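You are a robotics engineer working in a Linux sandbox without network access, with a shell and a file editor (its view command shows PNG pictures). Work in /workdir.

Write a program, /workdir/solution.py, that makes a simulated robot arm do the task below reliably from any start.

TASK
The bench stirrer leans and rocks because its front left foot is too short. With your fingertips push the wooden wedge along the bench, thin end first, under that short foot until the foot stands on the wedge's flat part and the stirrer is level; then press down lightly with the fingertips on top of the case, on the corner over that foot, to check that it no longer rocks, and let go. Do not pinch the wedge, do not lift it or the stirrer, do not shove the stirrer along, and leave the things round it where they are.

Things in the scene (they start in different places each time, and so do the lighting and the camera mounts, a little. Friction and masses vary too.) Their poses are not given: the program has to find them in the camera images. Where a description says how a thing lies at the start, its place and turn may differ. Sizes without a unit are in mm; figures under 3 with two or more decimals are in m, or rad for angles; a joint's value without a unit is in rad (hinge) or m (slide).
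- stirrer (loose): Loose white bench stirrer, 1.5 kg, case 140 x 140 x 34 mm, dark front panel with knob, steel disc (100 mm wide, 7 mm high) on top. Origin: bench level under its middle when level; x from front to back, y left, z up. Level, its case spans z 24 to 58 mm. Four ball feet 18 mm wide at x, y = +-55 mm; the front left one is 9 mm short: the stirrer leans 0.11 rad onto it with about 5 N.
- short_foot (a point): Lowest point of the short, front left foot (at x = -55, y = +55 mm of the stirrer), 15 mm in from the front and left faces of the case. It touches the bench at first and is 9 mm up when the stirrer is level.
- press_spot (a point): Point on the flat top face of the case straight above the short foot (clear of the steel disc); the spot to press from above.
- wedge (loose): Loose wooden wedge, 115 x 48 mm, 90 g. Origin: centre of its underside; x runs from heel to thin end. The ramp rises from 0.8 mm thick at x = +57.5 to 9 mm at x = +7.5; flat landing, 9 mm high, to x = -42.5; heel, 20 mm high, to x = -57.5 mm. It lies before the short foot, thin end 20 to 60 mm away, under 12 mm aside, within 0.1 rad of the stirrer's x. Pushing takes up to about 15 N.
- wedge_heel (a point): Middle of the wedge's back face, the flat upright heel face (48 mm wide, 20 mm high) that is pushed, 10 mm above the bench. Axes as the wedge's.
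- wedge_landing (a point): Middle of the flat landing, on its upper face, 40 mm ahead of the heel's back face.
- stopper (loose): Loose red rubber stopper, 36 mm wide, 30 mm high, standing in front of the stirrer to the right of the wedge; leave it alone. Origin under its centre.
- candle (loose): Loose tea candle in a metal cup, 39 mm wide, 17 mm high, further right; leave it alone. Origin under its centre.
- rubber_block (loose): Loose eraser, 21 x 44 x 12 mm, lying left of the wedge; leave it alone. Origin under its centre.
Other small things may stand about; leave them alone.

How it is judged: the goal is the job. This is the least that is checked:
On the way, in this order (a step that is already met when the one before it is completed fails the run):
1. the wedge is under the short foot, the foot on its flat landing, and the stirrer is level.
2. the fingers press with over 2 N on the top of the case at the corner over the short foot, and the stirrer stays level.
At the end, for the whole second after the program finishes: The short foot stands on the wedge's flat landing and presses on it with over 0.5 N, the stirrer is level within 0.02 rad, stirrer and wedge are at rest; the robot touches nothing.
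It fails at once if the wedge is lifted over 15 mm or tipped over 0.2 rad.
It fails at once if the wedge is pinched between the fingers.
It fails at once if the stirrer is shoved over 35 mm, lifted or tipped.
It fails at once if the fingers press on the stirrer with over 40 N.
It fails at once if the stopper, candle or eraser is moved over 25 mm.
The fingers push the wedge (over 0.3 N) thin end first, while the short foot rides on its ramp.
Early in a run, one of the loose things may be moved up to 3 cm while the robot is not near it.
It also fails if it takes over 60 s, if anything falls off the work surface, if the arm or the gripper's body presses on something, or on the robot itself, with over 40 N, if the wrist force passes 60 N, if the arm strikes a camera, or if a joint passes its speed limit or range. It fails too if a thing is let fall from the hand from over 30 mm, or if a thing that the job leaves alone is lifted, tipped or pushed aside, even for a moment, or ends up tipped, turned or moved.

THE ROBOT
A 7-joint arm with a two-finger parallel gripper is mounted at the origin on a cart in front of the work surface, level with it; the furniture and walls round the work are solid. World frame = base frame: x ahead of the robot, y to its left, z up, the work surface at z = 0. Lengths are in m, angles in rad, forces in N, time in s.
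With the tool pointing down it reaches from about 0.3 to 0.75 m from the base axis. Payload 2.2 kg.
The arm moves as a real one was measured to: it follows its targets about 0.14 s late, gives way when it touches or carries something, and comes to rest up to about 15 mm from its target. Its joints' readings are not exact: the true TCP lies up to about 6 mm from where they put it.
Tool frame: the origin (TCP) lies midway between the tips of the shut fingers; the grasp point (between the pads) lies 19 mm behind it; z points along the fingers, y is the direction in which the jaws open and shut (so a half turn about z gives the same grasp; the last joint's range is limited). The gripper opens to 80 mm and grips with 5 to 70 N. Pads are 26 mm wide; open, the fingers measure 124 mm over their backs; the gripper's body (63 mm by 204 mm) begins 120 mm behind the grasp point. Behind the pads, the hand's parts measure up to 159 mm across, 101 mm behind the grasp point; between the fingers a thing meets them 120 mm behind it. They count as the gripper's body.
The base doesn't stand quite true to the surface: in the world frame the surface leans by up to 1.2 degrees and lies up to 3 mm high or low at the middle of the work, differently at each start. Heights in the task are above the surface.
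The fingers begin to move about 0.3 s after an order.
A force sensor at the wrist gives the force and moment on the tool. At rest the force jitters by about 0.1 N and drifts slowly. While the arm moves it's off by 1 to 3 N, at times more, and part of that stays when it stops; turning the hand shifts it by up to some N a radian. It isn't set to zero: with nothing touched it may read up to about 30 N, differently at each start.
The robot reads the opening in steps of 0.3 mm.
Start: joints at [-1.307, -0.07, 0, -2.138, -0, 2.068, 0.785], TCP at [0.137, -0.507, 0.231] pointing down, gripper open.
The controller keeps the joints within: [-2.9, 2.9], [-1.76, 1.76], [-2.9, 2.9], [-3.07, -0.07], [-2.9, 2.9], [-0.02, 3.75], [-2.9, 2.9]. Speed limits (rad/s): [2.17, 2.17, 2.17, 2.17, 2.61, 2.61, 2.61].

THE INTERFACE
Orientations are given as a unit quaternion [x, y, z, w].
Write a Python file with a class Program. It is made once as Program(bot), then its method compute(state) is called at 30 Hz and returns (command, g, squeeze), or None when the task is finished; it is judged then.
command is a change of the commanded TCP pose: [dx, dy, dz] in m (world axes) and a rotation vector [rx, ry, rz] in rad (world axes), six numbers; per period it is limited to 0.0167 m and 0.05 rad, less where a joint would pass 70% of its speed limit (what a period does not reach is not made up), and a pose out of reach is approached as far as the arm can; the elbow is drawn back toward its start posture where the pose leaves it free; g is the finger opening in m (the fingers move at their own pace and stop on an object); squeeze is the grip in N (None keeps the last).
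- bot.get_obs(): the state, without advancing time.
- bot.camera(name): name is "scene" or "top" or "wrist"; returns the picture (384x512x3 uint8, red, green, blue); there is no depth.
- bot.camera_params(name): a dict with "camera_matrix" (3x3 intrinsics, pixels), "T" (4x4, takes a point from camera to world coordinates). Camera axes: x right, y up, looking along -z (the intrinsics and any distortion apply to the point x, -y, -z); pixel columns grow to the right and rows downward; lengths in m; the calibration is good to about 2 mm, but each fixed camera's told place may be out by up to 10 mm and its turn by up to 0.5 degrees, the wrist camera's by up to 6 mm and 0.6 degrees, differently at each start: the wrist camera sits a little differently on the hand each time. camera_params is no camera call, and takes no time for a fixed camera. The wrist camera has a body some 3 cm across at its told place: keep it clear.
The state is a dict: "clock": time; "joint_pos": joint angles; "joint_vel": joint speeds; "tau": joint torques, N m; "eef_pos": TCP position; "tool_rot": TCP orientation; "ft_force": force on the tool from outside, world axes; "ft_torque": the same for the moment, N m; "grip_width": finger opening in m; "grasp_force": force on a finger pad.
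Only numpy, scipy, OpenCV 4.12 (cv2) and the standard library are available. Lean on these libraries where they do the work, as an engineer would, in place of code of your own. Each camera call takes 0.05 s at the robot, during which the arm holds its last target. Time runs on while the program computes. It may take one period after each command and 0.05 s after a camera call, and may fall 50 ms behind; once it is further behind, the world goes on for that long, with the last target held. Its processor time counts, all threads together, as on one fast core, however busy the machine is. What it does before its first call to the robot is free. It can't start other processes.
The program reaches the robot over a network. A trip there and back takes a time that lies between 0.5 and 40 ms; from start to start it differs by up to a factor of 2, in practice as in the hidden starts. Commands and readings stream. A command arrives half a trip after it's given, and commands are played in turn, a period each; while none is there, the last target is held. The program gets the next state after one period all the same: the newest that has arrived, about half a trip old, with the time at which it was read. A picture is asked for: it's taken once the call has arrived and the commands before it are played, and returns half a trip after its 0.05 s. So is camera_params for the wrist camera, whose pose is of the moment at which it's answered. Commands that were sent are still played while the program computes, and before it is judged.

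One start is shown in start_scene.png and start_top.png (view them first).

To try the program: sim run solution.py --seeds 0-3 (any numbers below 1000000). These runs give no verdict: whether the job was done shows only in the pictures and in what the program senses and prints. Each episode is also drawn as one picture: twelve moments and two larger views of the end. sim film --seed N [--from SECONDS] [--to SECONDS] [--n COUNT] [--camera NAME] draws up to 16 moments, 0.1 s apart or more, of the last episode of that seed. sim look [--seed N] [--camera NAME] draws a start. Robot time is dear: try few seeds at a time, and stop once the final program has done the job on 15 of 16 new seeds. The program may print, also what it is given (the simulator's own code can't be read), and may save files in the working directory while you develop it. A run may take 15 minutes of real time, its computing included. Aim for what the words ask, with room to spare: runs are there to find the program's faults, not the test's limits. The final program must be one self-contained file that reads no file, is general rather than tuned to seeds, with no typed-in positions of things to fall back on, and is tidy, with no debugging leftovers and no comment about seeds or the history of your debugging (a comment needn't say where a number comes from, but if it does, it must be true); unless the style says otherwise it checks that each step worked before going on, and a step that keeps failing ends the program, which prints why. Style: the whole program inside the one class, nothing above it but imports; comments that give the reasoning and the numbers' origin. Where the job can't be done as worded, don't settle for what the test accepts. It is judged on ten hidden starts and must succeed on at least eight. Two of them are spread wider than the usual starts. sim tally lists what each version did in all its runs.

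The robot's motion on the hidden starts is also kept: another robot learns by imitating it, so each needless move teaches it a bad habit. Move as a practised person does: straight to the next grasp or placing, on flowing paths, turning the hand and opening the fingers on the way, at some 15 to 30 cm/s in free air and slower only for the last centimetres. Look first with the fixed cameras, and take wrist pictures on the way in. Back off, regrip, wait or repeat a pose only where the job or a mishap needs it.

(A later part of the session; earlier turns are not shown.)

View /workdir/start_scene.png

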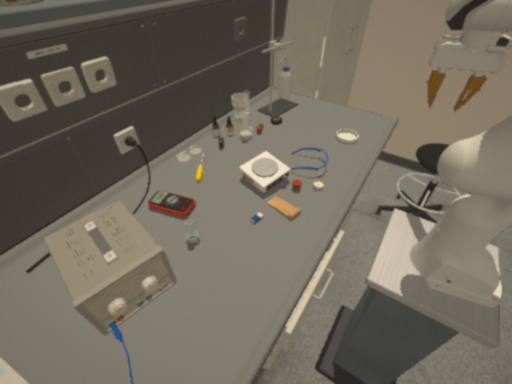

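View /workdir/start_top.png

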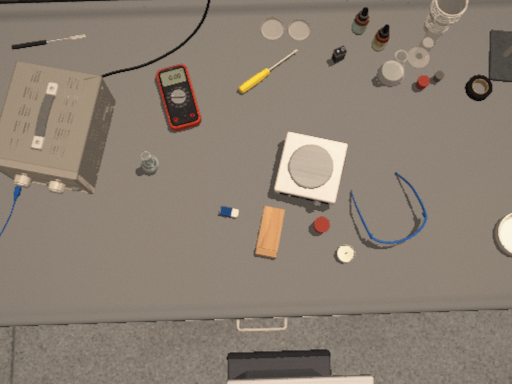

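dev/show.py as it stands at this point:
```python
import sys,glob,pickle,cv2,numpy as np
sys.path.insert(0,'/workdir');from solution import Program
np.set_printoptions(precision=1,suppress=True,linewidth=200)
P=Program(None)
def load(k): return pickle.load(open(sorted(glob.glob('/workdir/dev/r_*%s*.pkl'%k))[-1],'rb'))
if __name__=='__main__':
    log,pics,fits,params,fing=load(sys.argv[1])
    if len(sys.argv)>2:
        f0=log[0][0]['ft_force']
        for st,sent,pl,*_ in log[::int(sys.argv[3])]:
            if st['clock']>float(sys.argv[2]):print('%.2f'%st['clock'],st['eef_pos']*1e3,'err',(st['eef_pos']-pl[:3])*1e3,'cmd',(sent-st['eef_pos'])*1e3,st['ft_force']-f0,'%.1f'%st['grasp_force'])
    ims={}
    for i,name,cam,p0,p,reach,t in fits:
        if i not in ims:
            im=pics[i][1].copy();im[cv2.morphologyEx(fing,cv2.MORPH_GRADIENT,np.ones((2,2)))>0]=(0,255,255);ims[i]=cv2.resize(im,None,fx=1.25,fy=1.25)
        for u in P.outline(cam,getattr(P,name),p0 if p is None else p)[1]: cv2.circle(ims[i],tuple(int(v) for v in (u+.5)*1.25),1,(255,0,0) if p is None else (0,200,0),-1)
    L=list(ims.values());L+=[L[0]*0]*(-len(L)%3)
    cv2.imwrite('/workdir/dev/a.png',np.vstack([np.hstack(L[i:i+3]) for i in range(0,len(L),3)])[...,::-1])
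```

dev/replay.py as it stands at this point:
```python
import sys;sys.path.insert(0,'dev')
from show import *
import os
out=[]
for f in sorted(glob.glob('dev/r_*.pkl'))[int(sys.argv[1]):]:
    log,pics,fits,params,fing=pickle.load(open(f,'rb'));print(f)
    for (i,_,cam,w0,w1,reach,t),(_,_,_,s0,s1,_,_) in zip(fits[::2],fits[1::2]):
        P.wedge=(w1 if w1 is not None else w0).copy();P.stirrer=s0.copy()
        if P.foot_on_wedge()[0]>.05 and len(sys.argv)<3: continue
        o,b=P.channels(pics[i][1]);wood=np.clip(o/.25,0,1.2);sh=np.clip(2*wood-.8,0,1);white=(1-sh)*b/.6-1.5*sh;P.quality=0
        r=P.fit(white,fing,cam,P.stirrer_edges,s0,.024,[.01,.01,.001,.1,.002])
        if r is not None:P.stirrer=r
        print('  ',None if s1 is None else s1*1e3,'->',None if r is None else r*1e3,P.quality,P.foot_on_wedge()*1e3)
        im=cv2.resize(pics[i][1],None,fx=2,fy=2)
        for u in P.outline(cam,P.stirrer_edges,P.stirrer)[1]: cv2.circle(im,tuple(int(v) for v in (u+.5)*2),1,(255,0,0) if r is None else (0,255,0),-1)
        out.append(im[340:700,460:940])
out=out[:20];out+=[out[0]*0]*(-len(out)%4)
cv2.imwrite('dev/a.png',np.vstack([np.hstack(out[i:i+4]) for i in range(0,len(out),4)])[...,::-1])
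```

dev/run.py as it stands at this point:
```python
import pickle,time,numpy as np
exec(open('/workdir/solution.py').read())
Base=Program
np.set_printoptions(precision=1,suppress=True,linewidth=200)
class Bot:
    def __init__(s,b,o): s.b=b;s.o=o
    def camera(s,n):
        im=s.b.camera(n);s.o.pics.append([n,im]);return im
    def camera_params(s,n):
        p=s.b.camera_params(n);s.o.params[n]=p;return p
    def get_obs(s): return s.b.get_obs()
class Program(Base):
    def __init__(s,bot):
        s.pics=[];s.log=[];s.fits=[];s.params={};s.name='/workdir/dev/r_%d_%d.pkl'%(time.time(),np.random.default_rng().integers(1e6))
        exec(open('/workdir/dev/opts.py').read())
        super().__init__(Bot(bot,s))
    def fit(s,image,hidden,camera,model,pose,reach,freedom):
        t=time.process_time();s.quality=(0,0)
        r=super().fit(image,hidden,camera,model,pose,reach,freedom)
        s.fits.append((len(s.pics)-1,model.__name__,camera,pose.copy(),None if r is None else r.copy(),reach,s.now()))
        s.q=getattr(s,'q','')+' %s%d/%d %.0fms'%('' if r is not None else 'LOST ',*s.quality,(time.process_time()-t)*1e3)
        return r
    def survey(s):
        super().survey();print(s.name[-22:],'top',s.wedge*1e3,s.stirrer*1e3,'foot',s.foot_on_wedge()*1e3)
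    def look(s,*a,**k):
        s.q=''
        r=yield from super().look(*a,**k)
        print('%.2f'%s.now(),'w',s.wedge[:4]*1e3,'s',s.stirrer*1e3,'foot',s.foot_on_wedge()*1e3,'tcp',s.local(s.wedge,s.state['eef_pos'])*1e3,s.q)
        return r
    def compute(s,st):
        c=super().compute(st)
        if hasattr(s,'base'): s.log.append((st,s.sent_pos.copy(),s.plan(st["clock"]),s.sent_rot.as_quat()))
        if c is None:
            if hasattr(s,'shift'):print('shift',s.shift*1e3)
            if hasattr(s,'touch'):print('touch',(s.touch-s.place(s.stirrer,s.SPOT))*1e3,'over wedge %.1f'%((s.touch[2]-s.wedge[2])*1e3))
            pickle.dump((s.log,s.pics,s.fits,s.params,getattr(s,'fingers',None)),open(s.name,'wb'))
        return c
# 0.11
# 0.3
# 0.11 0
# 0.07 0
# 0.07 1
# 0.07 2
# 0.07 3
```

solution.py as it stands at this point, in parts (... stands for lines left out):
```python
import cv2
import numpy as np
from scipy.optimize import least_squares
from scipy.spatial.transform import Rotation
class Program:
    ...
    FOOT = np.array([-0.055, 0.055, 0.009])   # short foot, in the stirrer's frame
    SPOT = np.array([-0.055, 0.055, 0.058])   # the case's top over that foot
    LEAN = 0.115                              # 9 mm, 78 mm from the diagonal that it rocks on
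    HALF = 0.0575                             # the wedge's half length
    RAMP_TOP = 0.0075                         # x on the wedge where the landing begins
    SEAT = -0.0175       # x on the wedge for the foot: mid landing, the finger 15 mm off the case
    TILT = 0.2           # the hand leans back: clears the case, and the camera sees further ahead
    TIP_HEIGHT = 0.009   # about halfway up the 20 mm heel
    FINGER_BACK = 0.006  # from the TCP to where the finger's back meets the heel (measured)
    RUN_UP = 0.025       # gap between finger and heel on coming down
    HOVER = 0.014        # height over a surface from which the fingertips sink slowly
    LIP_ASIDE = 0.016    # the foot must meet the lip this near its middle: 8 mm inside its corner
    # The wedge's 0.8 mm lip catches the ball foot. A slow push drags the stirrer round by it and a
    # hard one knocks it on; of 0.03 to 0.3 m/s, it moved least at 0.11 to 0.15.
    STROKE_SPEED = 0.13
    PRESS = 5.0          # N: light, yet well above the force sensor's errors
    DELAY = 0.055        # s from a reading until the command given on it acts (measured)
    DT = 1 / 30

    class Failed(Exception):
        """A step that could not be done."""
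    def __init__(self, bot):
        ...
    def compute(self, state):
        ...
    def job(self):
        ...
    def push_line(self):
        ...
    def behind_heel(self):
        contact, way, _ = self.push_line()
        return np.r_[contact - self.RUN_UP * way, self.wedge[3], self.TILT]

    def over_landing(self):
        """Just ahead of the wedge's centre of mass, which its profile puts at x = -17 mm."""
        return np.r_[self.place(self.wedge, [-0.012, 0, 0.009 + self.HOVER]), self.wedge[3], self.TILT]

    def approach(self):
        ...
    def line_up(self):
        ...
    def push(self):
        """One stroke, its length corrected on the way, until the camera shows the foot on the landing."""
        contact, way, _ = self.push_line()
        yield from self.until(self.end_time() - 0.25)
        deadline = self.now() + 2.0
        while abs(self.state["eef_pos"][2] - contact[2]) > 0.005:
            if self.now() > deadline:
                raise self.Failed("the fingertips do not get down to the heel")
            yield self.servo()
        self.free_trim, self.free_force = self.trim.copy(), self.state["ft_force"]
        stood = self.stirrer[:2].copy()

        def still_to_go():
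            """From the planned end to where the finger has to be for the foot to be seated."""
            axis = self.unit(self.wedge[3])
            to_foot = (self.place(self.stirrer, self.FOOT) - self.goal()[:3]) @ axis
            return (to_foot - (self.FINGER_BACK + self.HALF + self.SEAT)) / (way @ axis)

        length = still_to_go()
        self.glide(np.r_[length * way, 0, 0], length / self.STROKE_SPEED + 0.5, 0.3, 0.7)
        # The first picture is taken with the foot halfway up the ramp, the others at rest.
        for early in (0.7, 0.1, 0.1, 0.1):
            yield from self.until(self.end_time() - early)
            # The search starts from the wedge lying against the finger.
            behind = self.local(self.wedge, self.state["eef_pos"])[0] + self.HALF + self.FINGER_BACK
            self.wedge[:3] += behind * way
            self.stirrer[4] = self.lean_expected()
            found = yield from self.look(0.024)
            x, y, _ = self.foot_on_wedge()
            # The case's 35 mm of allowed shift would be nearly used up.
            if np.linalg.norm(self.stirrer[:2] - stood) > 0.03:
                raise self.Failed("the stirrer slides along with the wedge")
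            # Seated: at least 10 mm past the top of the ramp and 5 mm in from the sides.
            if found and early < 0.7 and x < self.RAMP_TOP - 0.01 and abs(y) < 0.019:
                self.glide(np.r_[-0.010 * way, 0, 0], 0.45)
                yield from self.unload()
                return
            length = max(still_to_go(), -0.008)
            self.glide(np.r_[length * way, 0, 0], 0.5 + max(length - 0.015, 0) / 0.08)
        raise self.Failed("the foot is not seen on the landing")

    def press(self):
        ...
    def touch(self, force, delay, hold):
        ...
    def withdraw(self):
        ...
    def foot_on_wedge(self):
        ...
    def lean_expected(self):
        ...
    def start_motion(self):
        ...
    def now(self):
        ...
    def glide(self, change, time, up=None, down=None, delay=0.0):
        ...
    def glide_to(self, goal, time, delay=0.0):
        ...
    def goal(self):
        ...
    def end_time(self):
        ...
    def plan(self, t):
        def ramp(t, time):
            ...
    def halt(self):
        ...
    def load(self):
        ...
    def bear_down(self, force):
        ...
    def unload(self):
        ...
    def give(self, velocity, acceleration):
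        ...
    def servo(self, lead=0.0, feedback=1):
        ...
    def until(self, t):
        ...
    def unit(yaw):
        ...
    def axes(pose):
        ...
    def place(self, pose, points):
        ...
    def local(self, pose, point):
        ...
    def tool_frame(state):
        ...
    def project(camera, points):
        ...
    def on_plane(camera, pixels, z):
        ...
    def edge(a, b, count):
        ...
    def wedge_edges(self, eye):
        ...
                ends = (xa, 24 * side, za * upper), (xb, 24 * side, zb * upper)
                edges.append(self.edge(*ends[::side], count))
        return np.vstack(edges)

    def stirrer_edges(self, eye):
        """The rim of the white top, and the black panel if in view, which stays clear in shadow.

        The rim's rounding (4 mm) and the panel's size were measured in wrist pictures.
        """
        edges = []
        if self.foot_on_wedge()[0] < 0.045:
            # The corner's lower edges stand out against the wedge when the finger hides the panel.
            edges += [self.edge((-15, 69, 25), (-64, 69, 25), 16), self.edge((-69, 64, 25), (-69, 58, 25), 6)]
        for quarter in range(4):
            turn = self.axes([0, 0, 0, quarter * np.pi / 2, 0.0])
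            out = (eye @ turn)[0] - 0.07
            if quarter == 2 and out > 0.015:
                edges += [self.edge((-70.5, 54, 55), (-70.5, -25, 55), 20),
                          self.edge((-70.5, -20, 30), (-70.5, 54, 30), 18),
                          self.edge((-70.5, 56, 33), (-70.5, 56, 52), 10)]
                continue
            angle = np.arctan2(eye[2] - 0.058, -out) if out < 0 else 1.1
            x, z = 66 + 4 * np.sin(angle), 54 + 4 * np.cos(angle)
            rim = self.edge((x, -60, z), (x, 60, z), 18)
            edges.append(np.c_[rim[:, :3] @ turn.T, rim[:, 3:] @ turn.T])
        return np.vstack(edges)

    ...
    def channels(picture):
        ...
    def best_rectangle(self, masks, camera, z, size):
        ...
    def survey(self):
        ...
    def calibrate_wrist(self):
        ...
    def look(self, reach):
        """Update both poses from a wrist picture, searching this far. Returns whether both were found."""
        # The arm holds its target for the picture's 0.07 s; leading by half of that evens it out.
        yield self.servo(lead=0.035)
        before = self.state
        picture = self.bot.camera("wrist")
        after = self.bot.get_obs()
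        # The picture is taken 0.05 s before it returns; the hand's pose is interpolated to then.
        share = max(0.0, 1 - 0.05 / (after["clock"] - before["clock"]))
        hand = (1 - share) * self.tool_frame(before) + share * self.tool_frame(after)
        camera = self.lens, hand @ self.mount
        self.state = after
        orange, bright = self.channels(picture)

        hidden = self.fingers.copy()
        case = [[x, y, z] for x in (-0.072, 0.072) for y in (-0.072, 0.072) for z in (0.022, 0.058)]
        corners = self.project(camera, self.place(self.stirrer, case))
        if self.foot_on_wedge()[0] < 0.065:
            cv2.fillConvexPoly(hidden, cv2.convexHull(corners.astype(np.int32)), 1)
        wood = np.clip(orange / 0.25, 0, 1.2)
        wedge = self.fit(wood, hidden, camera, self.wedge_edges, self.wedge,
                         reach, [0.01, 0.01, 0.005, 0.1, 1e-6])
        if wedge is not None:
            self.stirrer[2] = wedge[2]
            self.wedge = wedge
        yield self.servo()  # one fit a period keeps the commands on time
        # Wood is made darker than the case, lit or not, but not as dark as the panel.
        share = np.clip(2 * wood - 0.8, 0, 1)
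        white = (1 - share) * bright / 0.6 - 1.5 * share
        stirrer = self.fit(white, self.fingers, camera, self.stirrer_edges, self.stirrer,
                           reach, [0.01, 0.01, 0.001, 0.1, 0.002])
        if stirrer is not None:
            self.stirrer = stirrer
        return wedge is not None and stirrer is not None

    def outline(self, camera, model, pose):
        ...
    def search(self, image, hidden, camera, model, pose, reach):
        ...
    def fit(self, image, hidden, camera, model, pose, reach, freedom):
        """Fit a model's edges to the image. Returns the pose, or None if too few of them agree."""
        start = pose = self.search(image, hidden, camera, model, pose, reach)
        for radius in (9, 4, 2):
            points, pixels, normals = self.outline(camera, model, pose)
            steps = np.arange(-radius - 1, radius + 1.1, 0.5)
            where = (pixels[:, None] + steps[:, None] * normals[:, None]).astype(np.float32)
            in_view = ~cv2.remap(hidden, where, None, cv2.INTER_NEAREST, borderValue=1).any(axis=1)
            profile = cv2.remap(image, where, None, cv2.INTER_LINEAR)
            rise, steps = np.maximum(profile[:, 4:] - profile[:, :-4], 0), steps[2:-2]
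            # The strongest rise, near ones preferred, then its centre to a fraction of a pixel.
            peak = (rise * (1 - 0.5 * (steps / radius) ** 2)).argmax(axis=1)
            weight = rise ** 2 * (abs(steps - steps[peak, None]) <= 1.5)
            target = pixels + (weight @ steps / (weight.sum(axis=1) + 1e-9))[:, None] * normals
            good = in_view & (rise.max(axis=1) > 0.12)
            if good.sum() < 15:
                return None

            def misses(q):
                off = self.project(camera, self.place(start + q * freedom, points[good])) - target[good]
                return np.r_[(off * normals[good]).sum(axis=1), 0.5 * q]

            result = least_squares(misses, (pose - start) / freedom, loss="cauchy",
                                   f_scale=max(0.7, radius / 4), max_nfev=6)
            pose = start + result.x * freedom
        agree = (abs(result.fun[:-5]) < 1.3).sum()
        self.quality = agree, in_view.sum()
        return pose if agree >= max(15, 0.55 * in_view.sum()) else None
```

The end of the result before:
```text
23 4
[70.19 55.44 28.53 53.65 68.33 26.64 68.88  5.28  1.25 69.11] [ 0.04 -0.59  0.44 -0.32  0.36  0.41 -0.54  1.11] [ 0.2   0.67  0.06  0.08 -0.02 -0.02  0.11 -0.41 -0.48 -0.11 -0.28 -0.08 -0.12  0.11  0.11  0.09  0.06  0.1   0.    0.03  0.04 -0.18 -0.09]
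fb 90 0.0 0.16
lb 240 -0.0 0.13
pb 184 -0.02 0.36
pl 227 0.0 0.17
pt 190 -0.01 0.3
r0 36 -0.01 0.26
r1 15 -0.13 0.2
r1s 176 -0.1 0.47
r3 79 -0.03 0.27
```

```bash
cd /workdir; python3 - <<'E'
s=open('/workdir/solution.py').read()
def rep(a,b):
    global s
    assert a in s,a
    s=s.replace(a,b)
rep("edges += [self.edge((-15, 69, 25), (-64, 69, 25), 16), self.edge((-69, 64, 25), (-69, 58, 25), 6)]","edges += [self.edge((-15, 68.3, 26.6), (-63, 68.3, 26.6), 16),\n                      self.edge((-68.9, 63, 26.6), (-68.9, 58, 26.6), 6)]")
rep('''(-70.5, 54, 55), (-70.5, -25, 55)''','(-70.2, 53, 53.7), (-70.2, -25, 53.7)')
rep('''(-70.5, -20, 30), (-70.5, 54, 30)''','(-70.2, -20, 28.5), (-70.2, 53, 28.5)')
rep('''(-70.5, 56, 33), (-70.5, 56, 52)''','(-70.2, 55.4, 31), (-70.2, 55.4, 51)')
rep("if out < 0 else 1.1","if out < 0 else 1.25")
rep("x, z = 66 + 4 * np.sin(angle), 54 + 4 * np.cos(angle)","x, z = 63.8 + 5.3 * np.sin(angle), 52.7 + 5.3 * np.cos(angle)")
rep("The rim's rounding (4 mm) and the panel's size were measured in wrist pictures.","The rim's rounding (5.3 mm) and the places of the other edges are fitted to wrist pictures.")
rep('''                return np.r_[(off * normals[good]).sum(axis=1), 0.5 * q]

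            result = least_squares(misses, (pose - start) / freedom, loss="cauchy",
                                   f_scale=max(0.7, radius / 4), max_nfev=6)
''','''                off = (off * normals[good]).sum(axis=1)
                # Large misses (shadow edges) count little; the pull back to the start always does.
                return np.r_[off / np.hypot(1, off / max(1.5, radius / 3)), q]

            result = least_squares(misses, (pose - start) / freedom, max_nfev=6)
''')
rep("abs(result.fun[:-5]) < 1.3","abs(result.fun[:-5]) < 1.0")
rep("[0.01, 0.01, 0.001, 0.1, 0.002]","[0.01, 0.01, 0.0005, 0.1, 0.003]")
rep('''        return np.r_[contact - self.RUN_UP * way, self.wedge[3], self.TILT]
''','''        return self.hand_at(contact - self.RUN_UP * way)
''')
rep('''np.r_[self.place(self.wedge, [-0.012, 0, 0.009 + self.HOVER]), self.wedge[3], self.TILT]
''','''self.hand_at(self.place(self.wedge, [-0.012, 0, 0.009 + self.HOVER]))

    def hand_at(self, point):
        """Square to the wedge. Near the base the hand leans back less, to spare the elbow's range.

        The elbow stays 0.1 rad from its stop while joint 7, 0.31 m up the hand, is 0.325 m out.
        """
        tilt = np.clip((np.hypot(*point[:2]) - 0.325) / 0.31, -self.TILT, self.TILT)
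        return np.r_[point, self.wedge[3], tilt]
''')
rep("self.glide(np.r_[length * way, 0, 0], length / self.STROKE_SPEED + 0.5, 0.3, 0.7)","self.glide(np.r_[length * way, 0, self.TILT - self.goal()[4]], length / self.STROKE_SPEED + 0.5, 0.3, 0.7)")
open('/workdir/solution.py','w').write(s)
E
sed -i 's/\[.01,.01,.001,.1,.002\]/[.01,.01,.0005,.1,.003]/' dev/replay.py; python3 dev/replay.py 1 all | sed 's/np.int64//g' | cut -d'>' -f2; for w in .39,0,0,0 .42,0.05,0,-.4 .66,.25,0,.4; do OMP_NUM_THREADS=1 python3 dev/fake.py $w 30|tail -1; done;  OMP_NUM_THREADS=1 python3 dev/fake.py .5,0.1,0,0 30 .035|tail
```

```text
dev/r_1799219645_406061.pkl
 [612.8 197.2   0.8 267.6 113.1] ((79), (79)) [103.2   4.3  -0.1]
 [611.1 198.   -1.1 281.   73.7] ((55), (56)) [99.1  7.   3.5]
 [625.  192.1  -3.3 184.9  -0.5] ((45), (48)) [-2.4 -2.   9.1]
 [624.6 192.   -3.3 181.4  -0.1] ((41), (45)) [-12.2  -2.1   9. ]
dev/r_1799219645_569238.pkl
 [ 672.8  106.9    2.2 -296.1  112.2] ((102), (102)) [82.9 -9.2 -0.3]
 [ 675.1  105.     2.9 -296.2  104.2] ((53), (53)) [82.  -8.2  0.8]
 [ 681.8   99.5    2.1 -368.9   -0.6] ((45), (45)) [-6.5  1.   9.1]
dev/r_1799219645_716506.pkl
 [ 717.5  -34.9    0.  -257.5  114.1] ((102), (102)) [91.4  5.4 -0.2]
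 [ 718.1  -36.8   -1.6 -265.   118.8] ((58), (58)) [91.9  5.4 -0.7]
 [ 723.3  -40.4   -1.2 -348.5    0. ] ((48), (48)) [-11.7   8.4   9. ]
dev/r_1799219645_852548.pkl
 [646.3 -26.8  -1.2  31.1 115.8] ((77), (77)) [111.5   9.   -0. ]
 [648.5 -25.   -2.4  32.9 120.8] ((51), (51)) [112.2   9.3  -0.4]
 [653.8 -27.5  -1.4 -26.5   0.8] ((42), (47)) [-9.4  3.6  8.9]
dev/r_1799219761_296721.pkl
 [612.8 197.2   0.8 267.6 113.1] ((79), (79)) [103.2   4.3  -0.1]
 [611.1 198.   -1.1 281.   73.7] ((55), (56)) [99.1  7.   3.5]
 [620.6 193.2  -3.1 236.1  -0.1] ((44), (47)) [-6.1 -3.3  9. ]
dev/r_1799219776_678778.pkl
 [612.8 197.2   0.8 267.6 113.1] ((79), (79)) [103.2   4.3  -0.1]
 [611.1 198.   -1.1 281.   73.7] ((55), (56)) [99.1  7.   3.5]
 [625.5 192.2  -3.2 175.4  -0.9] ((44), (48)) [-2.4 -1.   9.1]
dev/r_1799219830_563907.pkl
 [ 672.8  106.9    2.2 -296.1  112.2] ((102), (102)) [82.9 -9.2 -0.3]
 [ 675.1  105.     2.9 -296.2  104.2] ((53), (53)) [82.  -8.2  0.8]
 [ 679.7  101.4    2.3 -338.5   -0.4] ((45), (45)) [-8.1  0.7  9.1]
dev/r_1799219843_275970.pkl
 [ 672.8  106.9    2.2 -296.1  112.2] ((102), (102)) [82.9 -9.2 -0.3]
 [ 675.1  105.     2.9 -296.2  104.2] ((53), (53)) [82.  -8.2  0.8]
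 [ 680.9   98.9    2.3 -367.6   -0.7] ((45), (45)) [-4.6 -1.3  9.1]
dev/r_1799219855_239020.pkl
 [612.8 197.2   0.8 267.6 113.1] ((79), (79)) [103.2   4.3  -0.1]
 [611.1 198.   -1.1 281.   73.7] ((55), (56)) [99.1  7.   3.5]
 [625.2 192.2  -2.8 184.9  -0.7] ((45), (49)) [ 1.6 -2.6  9.1]
 [624.5 191.8  -3.4 179.5  -0.2] ((40), (44)) [-16.3  -2.9   9. ]
 [624.7 191.8  -3.3 179.9  -0.1] ((40), (44)) [-16.8  -2.9   9. ]
 [624.5 191.8  -3.4 177.7  -0.4] ((39), (43)) [-17.1  -2.8   9. ]
dev/r_1799219869_889069.pkl
 [ 717.5  -34.9    0.  -257.5  114.1] ((102), (102)) [91.4  5.4 -0.2]
 [ 718.1  -36.8   -1.6 -265.   118.8] ((58), (58)) [91.9  5.4 -0.7]
 [ 721.5  -39.9   -1.  -329.6    0.2] ((46), (46)) [-13.    3.9   9. ]
dev/r_1799219882_417077.pkl
 [646.3 -26.8  -1.2  31.1 115.8] ((77), (77)) [111.5   9.   -0. ]
 [648.5 -25.   -2.4  32.9 120.8] ((51), (51)) [112.2   9.3  -0.4]
 [653.  -27.7  -1.3 -18.8   0.9] ((40), (45)) [-9.5  1.1  8.8]
[-1.3 -0.7 -0.  -3.  -0.1  1.9 -0.9] [-0.3  0.1  0.3 -2.1  0.2  3.1  0.8]
[-1.3 -0.8 -0.  -2.9 -0.6  2.  -0.4] [-0.2  0.1  0.7 -2.1  0.3  2.9  0.8]
[-1.3 -0.3 -0.  -2.3 -0.5  2.1 -0.9] [ 0.   0.9  0.7 -1.3  0.   2.8  0.8]
look [89.6 35.4  0. ]
look [89.6 35.4  0. ]
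Stopped: the fingertips meet nothing to press on.
[-1.3 -0.6 -0.  -2.8 -0.7  2.1 -0.8] [-0.1  0.3  0.5 -2.1  0.2  3.   0.8]
```

```bash
cd /workdir; python3 - <<'E'
s=open('/workdir/dev/run.py').read()
s=s[:s.index('    def compute(')]+'''    def touch(s,force,delay,hold):
        n=len(s.log);h=yield from super().touch(force,delay,hold)
        f=np.array([l[0]['ft_force'][2] for l in s.log[n+int(delay*30)+10:]])-s.free_force[2]
        print('touch: off spot',s.local(s.stirrer,np.r_[s.state['eef_pos'][:2],h])*1e3-s.SPOT*1e3,'over wedge %.1f sunk %.1f Fmax %.1f Fend %.1f'%((h-s.wedge[2])*1e3,(h-s.state['eef_pos'][2])*1e3,f.max(),f[-1]))
        return h
    def compute(s,st):
        c=super().compute(st)
        if hasattr(s,'base'): s.log.append((st,s.sent_pos.copy(),s.plan(st["clock"]),s.sent_rot.as_quat()))
        if c is None:
            print('shift',getattr(s,'shift',np.zeros(3))*1e3,'q4min %.2f'%min(l[0]['joint_pos'][3] for l in s.log))
            s.bot.camera('top')
            pickle.dump((s.log,s.pics,s.fits,s.params,getattr(s,'fingers',None)),open(s.name,'wb'))
        return c
'''
open('/workdir/dev/run.py','w').write(s)
E
cat > dev/ba.py <<'E'
import sys;sys.path.insert(0,'dev')
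from show import *
out=[]
for f in sorted(glob.glob('dev/r_*.pkl'))[-int(sys.argv[1]):]:
    log,pics,*_=pickle.load(open(f,'rb'));a,b=pics[0][1],pics[-1][1]
    ga,gb=[cv2.cvtColor(x,cv2.COLOR_RGB2GRAY) for x in (a,b)]
    im=np.hstack([np.dstack([ga,gb,gb])[40:310,110:410],cv2.resize(pics[-2][1][114:,100:],(340,270))]).copy();cv2.putText(im,f[-10:-4],(5,15),0,.5,(255,255,0));out.append(im)
out+=[out[0]*0]*(-len(out)%3)
cv2.imwrite('dev/a.png',np.vstack([np.hstack(out[i:i+3]) for i in range(0,len(out),3)])[...,::-1])
E
sim run dev/run.py --seeds 4-9 | grep -v -E "drawn|printed"; sim tally | tail -2; python3 dev/ba.py 6
```

View /workdir/dev/a.png

```text
seed 4: ran (10.76 s)
  peaks (forces smoothed over 0.04 s; joint_speed as a share of its limit): {'wrist_N': 11.07, 'joint_speed': 0.26}
    _1799220126_248204.pkl top [ 575.9  111.6    0.  -339.6    0. ] [ 705.3   22.9    0.  -250.6  115. ] foot [91.5  9.7  0. ]
    3.27 w [ 586.3  106.8    3.  -320.6] s [ 716.    19.     3.  -253.9  113.5] foot [91.8  9.2  0.1] tcp [-88.4 -33.9 205.1]  84/84 16ms 84/84 21ms
    3.95 w [ 588.7  105.4    0.2 -318. ] s [ 718.6   19.3    0.4 -244.7  112.7] foot [91.1 10.   0.5] tcp [-93.4  -5.9  79.5]  84/84 12ms 51/54 14ms
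    5.59 w [ 645.9   94.5    1.2 -293.4] s [ 719.     8.7    1.4 -275.8   66.6] foot [38.5 -6.7  4.1] tcp [-50.9  -3.3   6.8]  44/44 16ms 46/66 16ms
    6.21 w [ 696.6   82.2   -0.  -281.4] s [ 721.3   16.2   -0.2 -279.2    1.5] foot [-13.   -1.7   8.7] tcp [-62.5  -4.2   8.5]  38/39 16ms 45/45 14ms
    touch: off spot [1.4 0.3 1.2] over wedge 58.9 sunk 0.0 Fmax 6.2 Fend 5.9
    shift [-1.4  0.  -3.5] q4min -2.50
seed 5: ran (10.75 s)
  peaks (forces smoothed over 0.04 s; joint_speed as a share of its limit): {'wrist_N': 7.92, 'joint_speed': 0.49}
    _1799220126_589515.pkl top [ 474.6   95.5    0.  -228.     0. ] [ 635.1   18.9    0.  -130.2  115. ] foot [113.1  11.4   0. ]
    3.05 w [ 478.    94.8    0.2 -228. ] s [ 637.4   18.7   -0.1 -144.   114.6] foot [112.7  12.4  -0.2] tcp [-84.5 -33.8 209.9]  84/84 16ms 80/80 20ms
    3.70 w [ 479.4   94.2   -2.3 -227.7] s [ 638.2   18.    -2.4 -153.9  115.7] foot [112.7  12.8  -0.2] tcp [-90.3  -9.1  83. ]  84/84 16ms 50/50 14ms
    5.52 w [ 563.1   83.6   -1.5 -231.2] s [ 644.    12.5   -1.7 -200.5   64.4] foot [38.1  3.   3.8] tcp [-50.8  -3.8   6. ]  41/41 20ms 58/65 15ms
    6.12 w [ 614.6   77.1   -1.5 -230.5] s [ 644.7   14.3   -1.4 -211.2   -1.1] foot [-12.4  -0.4   9.2] tcp [-62.2  -4.3   7. ]  36/36 16ms 44/44 16ms
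    touch: off spot [ 2.  -0.9 -0.9] over wedge 57.3 sunk -0.3 Fmax 8.3 Fend 5.2
    shift [-4.6 -1.6 -1.7] q4min -2.87
seed 6: ran (10.28 s)
  peaks (forces smoothed over 0.04 s; joint_speed as a share of its limit): {'wrist_N': 8.48, 'joint_speed': 0.4}
    _1799220126_156014.pkl top [ 494.2   60.9    0.  -108.1    0. ] [623.6  -6.    0.  -58.2 115. ] foot [77.8 -0.   0. ]
    2.95 w [ 493.9   64.     1.5 -111.3] s [620.8  -2.3   0.8 -80.  112.4] foot [76.5  1.8 -0.5] tcp [-84.  -28.6 207.9]  84/84 17ms 102/102 23ms
    3.60 w [ 496.    62.1   -0.4 -109.2] s [622.6  -3.2   0.1 -78.2 113.2] foot [75.9  2.5  0.6] tcp [-89.8  -2.   80.6]  84/84 15ms 59/59 14ms
    5.12 w [ 543.8   59.     0.8 -100.4] s [ 629.2   -7.8    0.9 -132.    59.7] foot [38.2 -1.   4.5] tcp [-51.9  -1.2   6.3]  41/41 15ms 52/59 12ms
    5.73 w [596.9  55.9  -0.8 -92.9] s [ 631.3   -9.4   -0.8 -163.8    0.9] foot [-10.7  -3.    8.9] tcp [-63.2  -1.4   7.9]  37/37 16ms 43/43 15ms
    touch: off spot [1.9 0.2 1.6] over wedge 59.5 sunk -0.1 Fmax 8.0 Fend 5.7
    shift [ 0.1 -1.6  5.3] q4min -2.86
seed 7: ran (11.02 s)
  peaks (forces smoothed over 0.04 s; joint_speed as a share of its limit): {'wrist_N': 6.16, 'joint_speed': 0.25}
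    _1799220126_507591.pkl top [559.9 154.3   0.  -96.4   0. ] [ 707.9   67.8    0.  -149.6  115. ] foot [103.2 -13.7   0. ]
    3.39 w [ 558.4  150.4    4.3 -103.9] s [ 704.5   64.1    4.5 -172.4  116.5] foot [102.8 -11.7   0.1] tcp [-82.8 -11.7 203.7]  84/84 20ms 87/87 24ms
    4.03 w [ 559.7  150.5    4.2 -104.7] s [ 705.7   64.     4.1 -178.5  118. ] foot [103.1 -11.4  -0.4] tcp [-89.2  13.3  81. ]  77/77 14ms 51/51 14ms
    5.77 w [ 633.4  132.8    3.8 -118.2] s [ 709.5   61.2    3.6 -220.1   58.1] foot [34.6 -1.5  4.3] tcp [-49.5   6.4   8.6]  34/34 16ms 59/59 14ms
    6.37 w [680.7 122.    4.7 -88.9] s [ 709.8   61.4    4.7 -233.     0.3] foot [-12.1   4.5   9. ] tcp [-61.    7.1   8.2]  32/32 17ms 42/44 19ms
    touch: off spot [ 1.4 -0.4 -2. ] over wedge 55.9 sunk 0.1 Fmax 5.6 Fend 5.6
    shift [0.3 1.7 1.9] q4min -2.56
seed 8: ran (10.4 s)
  peaks (forces smoothed over 0.04 s; joint_speed as a share of its limit): {'wrist_N': 8.96, 'joint_speed': 0.39}
    _1799220138_622862.pkl top [510.6  60.6   0.  155.7   0. ] [655.3  31.7   0.  183.4 115. ] foot [81.6  2.9  0. ]
    2.89 w [513.2  63.8   2.1 135.9] s [655.9  33.4   2.  160.  115. ] foot [80.6  4.6 -0.1] tcp [-93.9 -32.3 208.6]  84/84 20ms 84/84 18ms
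    3.54 w [513.6  62.9   1.  137.1] s [655.9  33.3   1.4 157.7 117.1] foot [80.4  5.4  0.2] tcp [-89.2  -4.8  80.6]  84/84 16ms 60/60 19ms
    5.12 w [565.3  72.4   0.3 139.9] s [661.6  31.7   0.1 110.8  60.4] foot [36.   3.1  4.1] tcp [-50.1  -1.    7.7]  41/41 16ms 59/66 18ms
    5.73 w [613.6  83.1  -0.1 156.4] s [662.7  31.9  -0.2  81.7   0.8] foot [-10.2   0.7   8.9] tcp [-61.7  -2.2   9. ]  36/36 13ms 46/46 13ms
    touch: off spot [ 0.9  0.  -1.2] over wedge 56.6 sunk -0.1 Fmax 7.5 Fend 6.2
    shift [1.4 1.8 1.4] q4min -2.82
seed 9: ran (10.57 s)
  peaks (forces smoothed over 0.04 s; joint_speed as a share of its limit): {'wrist_N': 8.41, 'joint_speed': 0.36}
    _1799220139_920715.pkl top [502.3 133.6   0.  167.9   0. ] [655.5 114.1   0.  252.1 115. ] foot [88.   5.7  0. ]
    3.09 w [493.  131.1  -0.5 162.5] s [644.8 112.3  -0.7 242.5 113.3] foot [87.2  7.6 -0.1] tcp [-81.9 -34.6 214.5]  84/84 20ms 84/84 23ms
    3.74 w [494.5 129.   -2.7 163.6] s [645.6 110.7  -2.4 239.8 113. ] foot [86.7  8.3  0.5] tcp [-85.8  -6.   87.9]  84/84 12ms 58/58 15ms
    5.39 w [548.7 140.   -2.3 173.8] s [651.4 107.2  -2.2 188.4  60.5] foot [39.4  4.4  4.3] tcp [-47.6   0.2   6.4]  34/40 12ms 55/62 14ms
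    6.00 w [601.7 152.9  -4.6 179. ] s [654.  106.9  -4.6 168.5   0.6] foot [-11.1   1.    8.9] tcp [-63.2  -0.5   9.4]  34/34 12ms 45/45 14ms
    touch: off spot [1.7 0.7 2.1] over wedge 60.0 sunk 0.0 Fmax 6.7 Fend 6.7
    shift [-0.7 -2.5  3.8] q4min -2.84
6 run
version 12, dev/run.py: 6 runs, on seeds 4-9; peak wrist force 11 N, highest fall 0 mm, largest shift of a thing to be left alone 14 mm
The program as it stands hasn't run.
```

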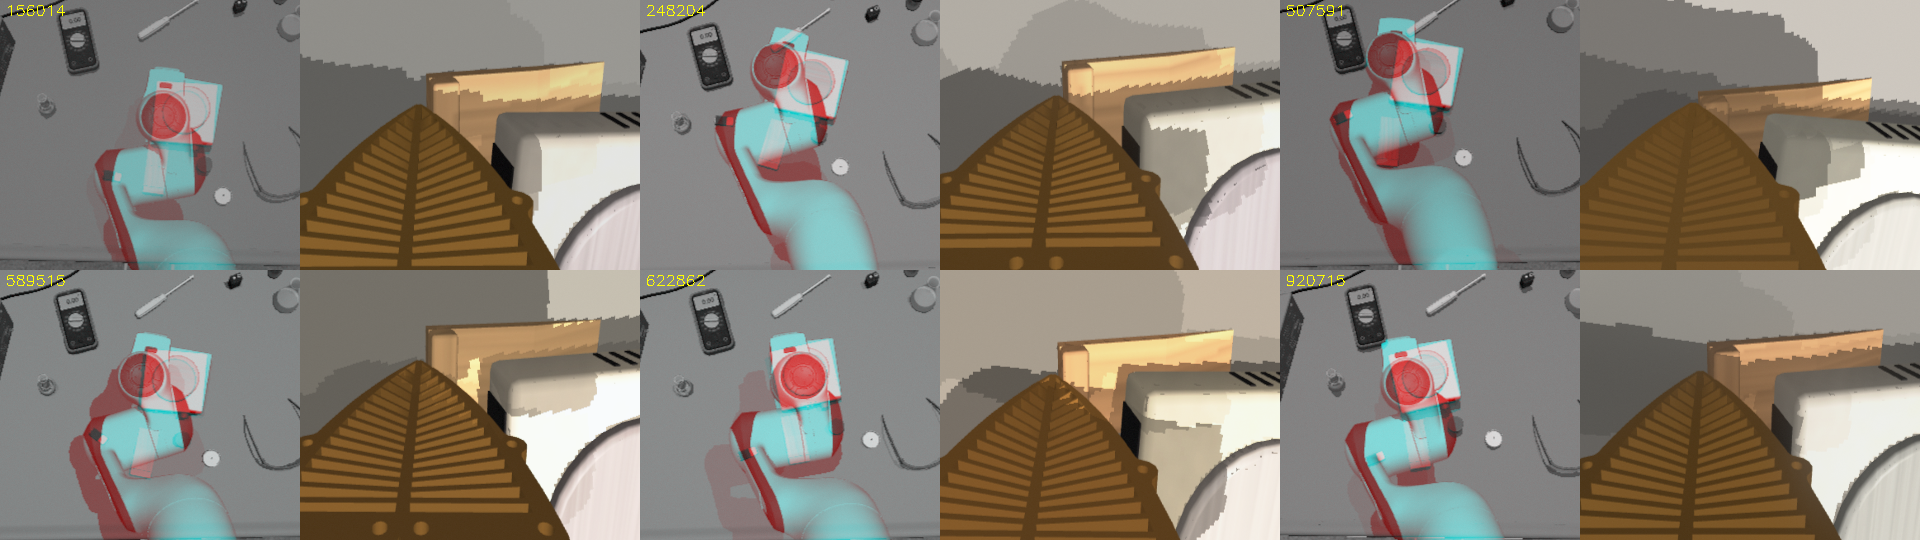

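```bash
cd /workdir; sed -i 's/for early in (0.7, 0.1, 0.1, 0.1)/for early in (0.6, 0.1, 0.1, 0.1)/; s/early < 0.7/early < 0.6/; s/STROKE_SPEED = 0.13/STROKE_SPEED = 0.115/' solution.py
cat > dev/stress.py <<'E'
import sys;sys.path.insert(0,'dev')
from show import *
rng=np.random.default_rng(0)
for f in sorted(glob.glob('dev/r_*.pkl'))[int(sys.argv[1]):]:
    log,pics,fits,params,fing=pickle.load(open(f,'rb'));row=[]
    for k,((i,_,cam,w0,w1,reach,t),(_,_,_,s0,s1,_,_)) in enumerate(list(zip(fits[::2],fits[1::2]))[:4]):
        o,b=P.channels(pics[i][1]);wood=np.clip(o/.25,0,1.2);sh=np.clip(2*wood-.8,0,1);white=(1-sh)*b/.6-1.5*sh
        P.wedge=w1;P.stirrer=s1;c=[0,0,0,0];mag=[.048,.033,.018,.018][k]
        for _ in range(25):
            a=rng.uniform(0,6.3);d=np.r_[mag*rng.uniform(.5,1)*np.array([np.cos(a),np.sin(a)]),0,rng.uniform(-.12,.12),0]
            for j,(im,mod,p,p0,fr) in enumerate(((wood,P.wedge_edges,w1,w0,[.01,.01,.005,.1,1e-6]),(white,P.stirrer_edges,s1,s0,[.01,.01,.0005,.1,.003]))):
                if k>1 and j==0: continue
                q=p+d;q[2]=p0[2]
                if k>1: q[:2]+=(P.place(p+d*[1,1,1,0,0],P.FOOT)-P.place(q,P.FOOT))[:2]
                r=P.fit(im,fing,cam,mod,q,reach,fr);pt=P.FOOT if j else [0,0,0]
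                if r is None:c[2*j]+=1
                elif np.linalg.norm(P.place(r,pt)-P.place(p,pt))>.003:c[2*j+1]+=1
        row.append(c)
    print(f[-10:-4],row)
E
OMP_NUM_THREADS=1 python3 dev/stress.py -6
cat >> dev/run.py <<'E'
    fake=0
    def foot_on_wedge(s): return super().foot_on_wedge()-[0,s.fake,0]
    def line_up(s):
        yield from super().line_up()
        if s.fake:
            s.fake=0;print('--- sabotage done; lip aside %.1f'%(s.push_line()[2]*1e3))
            if s.push_line()[2]>s.LIP_ASIDE:
                s.glide_to(s.goal()+[0,0,.04,0,0],.9,.1);yield from s.until(s.end_time())
                s.glide_to(s.over_landing(),1.2);yield from super().line_up()
            else: s.glide_to(s.behind_heel(),.8)
E
t(){ echo "$1" > dev/opts.py; echo "# $1 $2" >> dev/run.py; sim run dev/run.py --seeds $2 | grep -v -E "drawn|printed"; echo "== $(sim tally | tail -2 | head -1)"; }; t "s.fake=-0.04;s.askew=True;s.start_motion=lambda s=s:(Base.start_motion(s),setattr(s,'askew',True))" 4
```

```text
156014 [[0, 0, 0, 0], [0, 0, 0, 0], [0, 0, 0, 0], [0, 0, 0, 0]]
248204 [[0, 0, 0, 0], [0, 0, 0, 0], [0, 0, 0, 19], [0, 0, 0, 0]]
507591 [[0, 0, 0, 0], [0, 0, 0, 0], [0, 0, 0, 0], [0, 0, 0, 0]]
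589515 [[0, 0, 0, 0], [0, 0, 0, 0], [0, 0, 0, 0], [0, 0, 0, 0]]
622862 [[0, 0, 0, 0], [0, 0, 0, 0], [0, 0, 0, 0], [0, 0, 0, 0]]
920715 [[0, 0, 0, 0], [0, 0, 0, 0], [0, 0, 0, 0], [0, 0, 0, 0]]
seed 4: ran (19.94 s)
  peaks (forces smoothed over 0.04 s; joint_speed as a share of its limit): {'wrist_N': 10.27, 'joint_speed': 0.41}
    _1799220232_363188.pkl top [ 575.9  111.6    0.  -339.6    0. ] [ 705.3   22.9    0.  -250.6  115. ] foot [91.5 49.7  0. ]
    3.23 w [ 586.2  106.5    2.2 -322.1] s [ 715.9   18.7    2.4 -255.2  113.7] foot [91.9 49.3  0.3] tcp [-88.6 -43.  208.3]  84/84 16ms 84/84 19ms
    3.88 w [ 589.7  104.8    0.6 -317.2] s [ 719.3   18.4    1.4 -250.   113.4] foot [91.2 49.9  1. ] tcp [-43.6  -1.8  95.7]  79/79 12ms 68/68 15ms
    touch: off spot [-100.5   -3.8  -31.4] over wedge 10.7 sunk 0.0 Fmax 4.0 Fend 4.0
    7.62 w [ 604.8  151.2    1.4 -323.6] s [ 718.6   19.1    1.5 -245.9  112.3] foot [90.5  1.8  0.3] tcp [-44.    5.2  61. ]  62/62 12ms 44/44 12ms
    --- sabotage done; lip aside 28.3
    touch: off spot [-96.7  45.5 -28.1] over wedge 9.8 sunk -0.1 Fmax 4.8 Fend 3.5
    12.71 w [ 592.8  116.1    1.5 -308.8] s [ 716.8   19.2    1.7 -246.5  110.6] foot [88.9 -2.8  0.5] tcp [-40.9   0.7  60.9]  62/62 15ms 56/56 19ms
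    14.78 w [ 662.6   93.6    0.9 -266.6] s [ 721.5   16.4    1.  -274.4   32.4] foot [22.3 -3.3  6.6] tcp [-49.4  -0.7   9.1]  38/38 19ms 53/60 19ms
    15.39 w [ 693.8   81.1    0.4 -298.6] s [ 720.6   16.5    0.2 -277.9    1.6] foot [-11.5   0.    8.7] tcp [-61.7   1.3  10.1]  33/33 12ms 43/43 16ms
    touch: off spot [1.5 0.  1.1] over wedge 58.8 sunk 0.2 Fmax 6.5 Fend 5.9
    shift [-1.4  0.  -3.5] q4min -2.47
1 run
== version 13, dev/run.py: 1 runs, on seeds 4; peak wrist force 10 N, highest fall 0 mm, largest shift of a thing to be left alone 9 mm
```

```bash
cd /workdir; t(){ echo "s.fake=$1;s.start_motion=lambda s=s:(Base.start_motion(s),setattr(s,'askew',True))" > dev/opts.py; echo "# $1 $2" >> dev/run.py; sim run dev/run.py --seeds $2 | grep -v -E "drawn|printed"; echo "== $(sim tally | tail -2 | head -1)"; }; t -0.031 5; t 0.021 6; echo > dev/opts.py; python3 dev/ba.py 3
```

View /workdir/dev/a.png

```text
seed 5: ran (14.87 s)
  peaks (forces smoothed over 0.04 s; joint_speed as a share of its limit): {'wrist_N': 7.37, 'joint_speed': 0.5}
    _1799220270_609857.pkl top [ 474.6   95.5    0.  -228.     0. ] [ 635.1   18.9    0.  -130.2  115. ] foot [113.1  42.4   0. ]
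    2.98 w [ 478.2   94.7   -0.  -227.8] s [ 637.6   18.6   -0.1 -144.5  114.8] foot [112.7  43.5  -0.1] tcp [-83.3 -48.5 213.4]  84/84 19ms 80/80 19ms
    3.63 w [ 480.8   93.9   -1.9 -228.8] s [ 640.3   18.    -2.2 -148.1  114.9] foot [112.9  44.   -0.2] tcp [-40.8  -4.   99.4]  83/83 12ms 63/63 15ms
    touch: off spot [-122.2   -3.   -29.5] over wedge 9.5 sunk -0.1 Fmax 4.6 Fend 4.3
    7.25 w [ 490.   135.7   -0.4 -235. ] s [ 636.8   17.1   -0.5 -151.4  116.1] foot [110.6   0.4  -0.2] tcp [-47.    5.6  59.5]  61/61 16ms 53/53 15ms
    --- sabotage done; lip aside 15.9
    9.56 w [ 581.1   84.3   -0.5 -230.9] s [ 641.6   15.4   -0.4 -156.8   25.3] foot [15.6 -2.3  7.1] tcp [-49.2   9.3   8.6]  29/29 12ms 40/46 13ms
    10.18 w [ 606.6   71.9    0.5 -229.9] s [ 644.3   16.4    0.5 -155.1    0.4] foot [-9.6  5.3  8.9] tcp [-59.6  10.5   7.5]  26/26 15ms 25/31 14ms
    touch: off spot [ 0.9  0.1 -2.6] over wedge 55.4 sunk -0.0 Fmax 6.8 Fend 5.7
    shift [-4.6 -1.6 -1.7] q4min -2.81
1 run
== version 14, dev/run.py: 1 runs, on seeds 5; peak wrist force 7 N, highest fall 0 mm, largest shift of a thing to be left alone 8 mm
seed 6: ran (13.99 s)
  peaks (forces smoothed over 0.04 s; joint_speed as a share of its limit): {'wrist_N': 8.78, 'joint_speed': 0.44}
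    _1799220289_525875.pkl top [ 494.2   60.9    0.  -108.1    0. ] [623.6  -6.    0.  -58.2 115. ] foot [ 77.8 -21.    0. ]
    3.02 w [ 493.8   63.9    1.3 -110.1] s [620.8  -2.    0.8 -78.2 112.4] foot [ 76.4 -19.   -0.3] tcp [-83.   -9.5 208.7]  84/84 16ms 102/102 20ms
    3.67 w [ 497.    61.2    0.6 -109.9] s [623.8  -3.8   1.  -77.4 112.7] foot [ 76.1 -18.2   0.6] tcp [-39.9  12.3  92. ]  70/70 16ms 70/70 15ms
    touch: off spot [-85.8   0.1 -31.8] over wedge 10.9 sunk -0.0 Fmax 4.8 Fend 4.2
    6.82 w [497.9  42.7   1.4 -95.5] s [621.1  -4.3   1.4 -76.5 112.7] foot [70.8 -1.8  0.2] tcp [-48.1   6.3  61.1]  65/65 16ms 55/56 13ms
    --- sabotage done; lip aside 15.6
    8.83 w [564.3  53.4   0.3 -81.8] s [ 630.3   -6.5    0.5 -141.    15.5] foot [18.9  3.9  7.9] tcp [-52.4  -8.    8.8]  42/42 16ms 54/61 14ms
    9.44 w [598.   58.7  -0.6 -76.8] s [ 632.5   -6.9   -0.5 -174.9   -0.4] foot [-9.9 -2.7  9.1] tcp [-61.4 -10.3  10. ]  41/41 11ms 48/48 15ms
    touch: off spot [1.5 1.  1.3] over wedge 59.4 sunk -0.0 Fmax 7.5 Fend 6.1
    shift [ 0.1 -1.6  5.3] q4min -2.89
1 run
== version 15, dev/run.py: 1 runs, on seeds 6; peak wrist force 9 N, highest fall 0 mm, largest shift of a thing to be left alone 14 mm
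```

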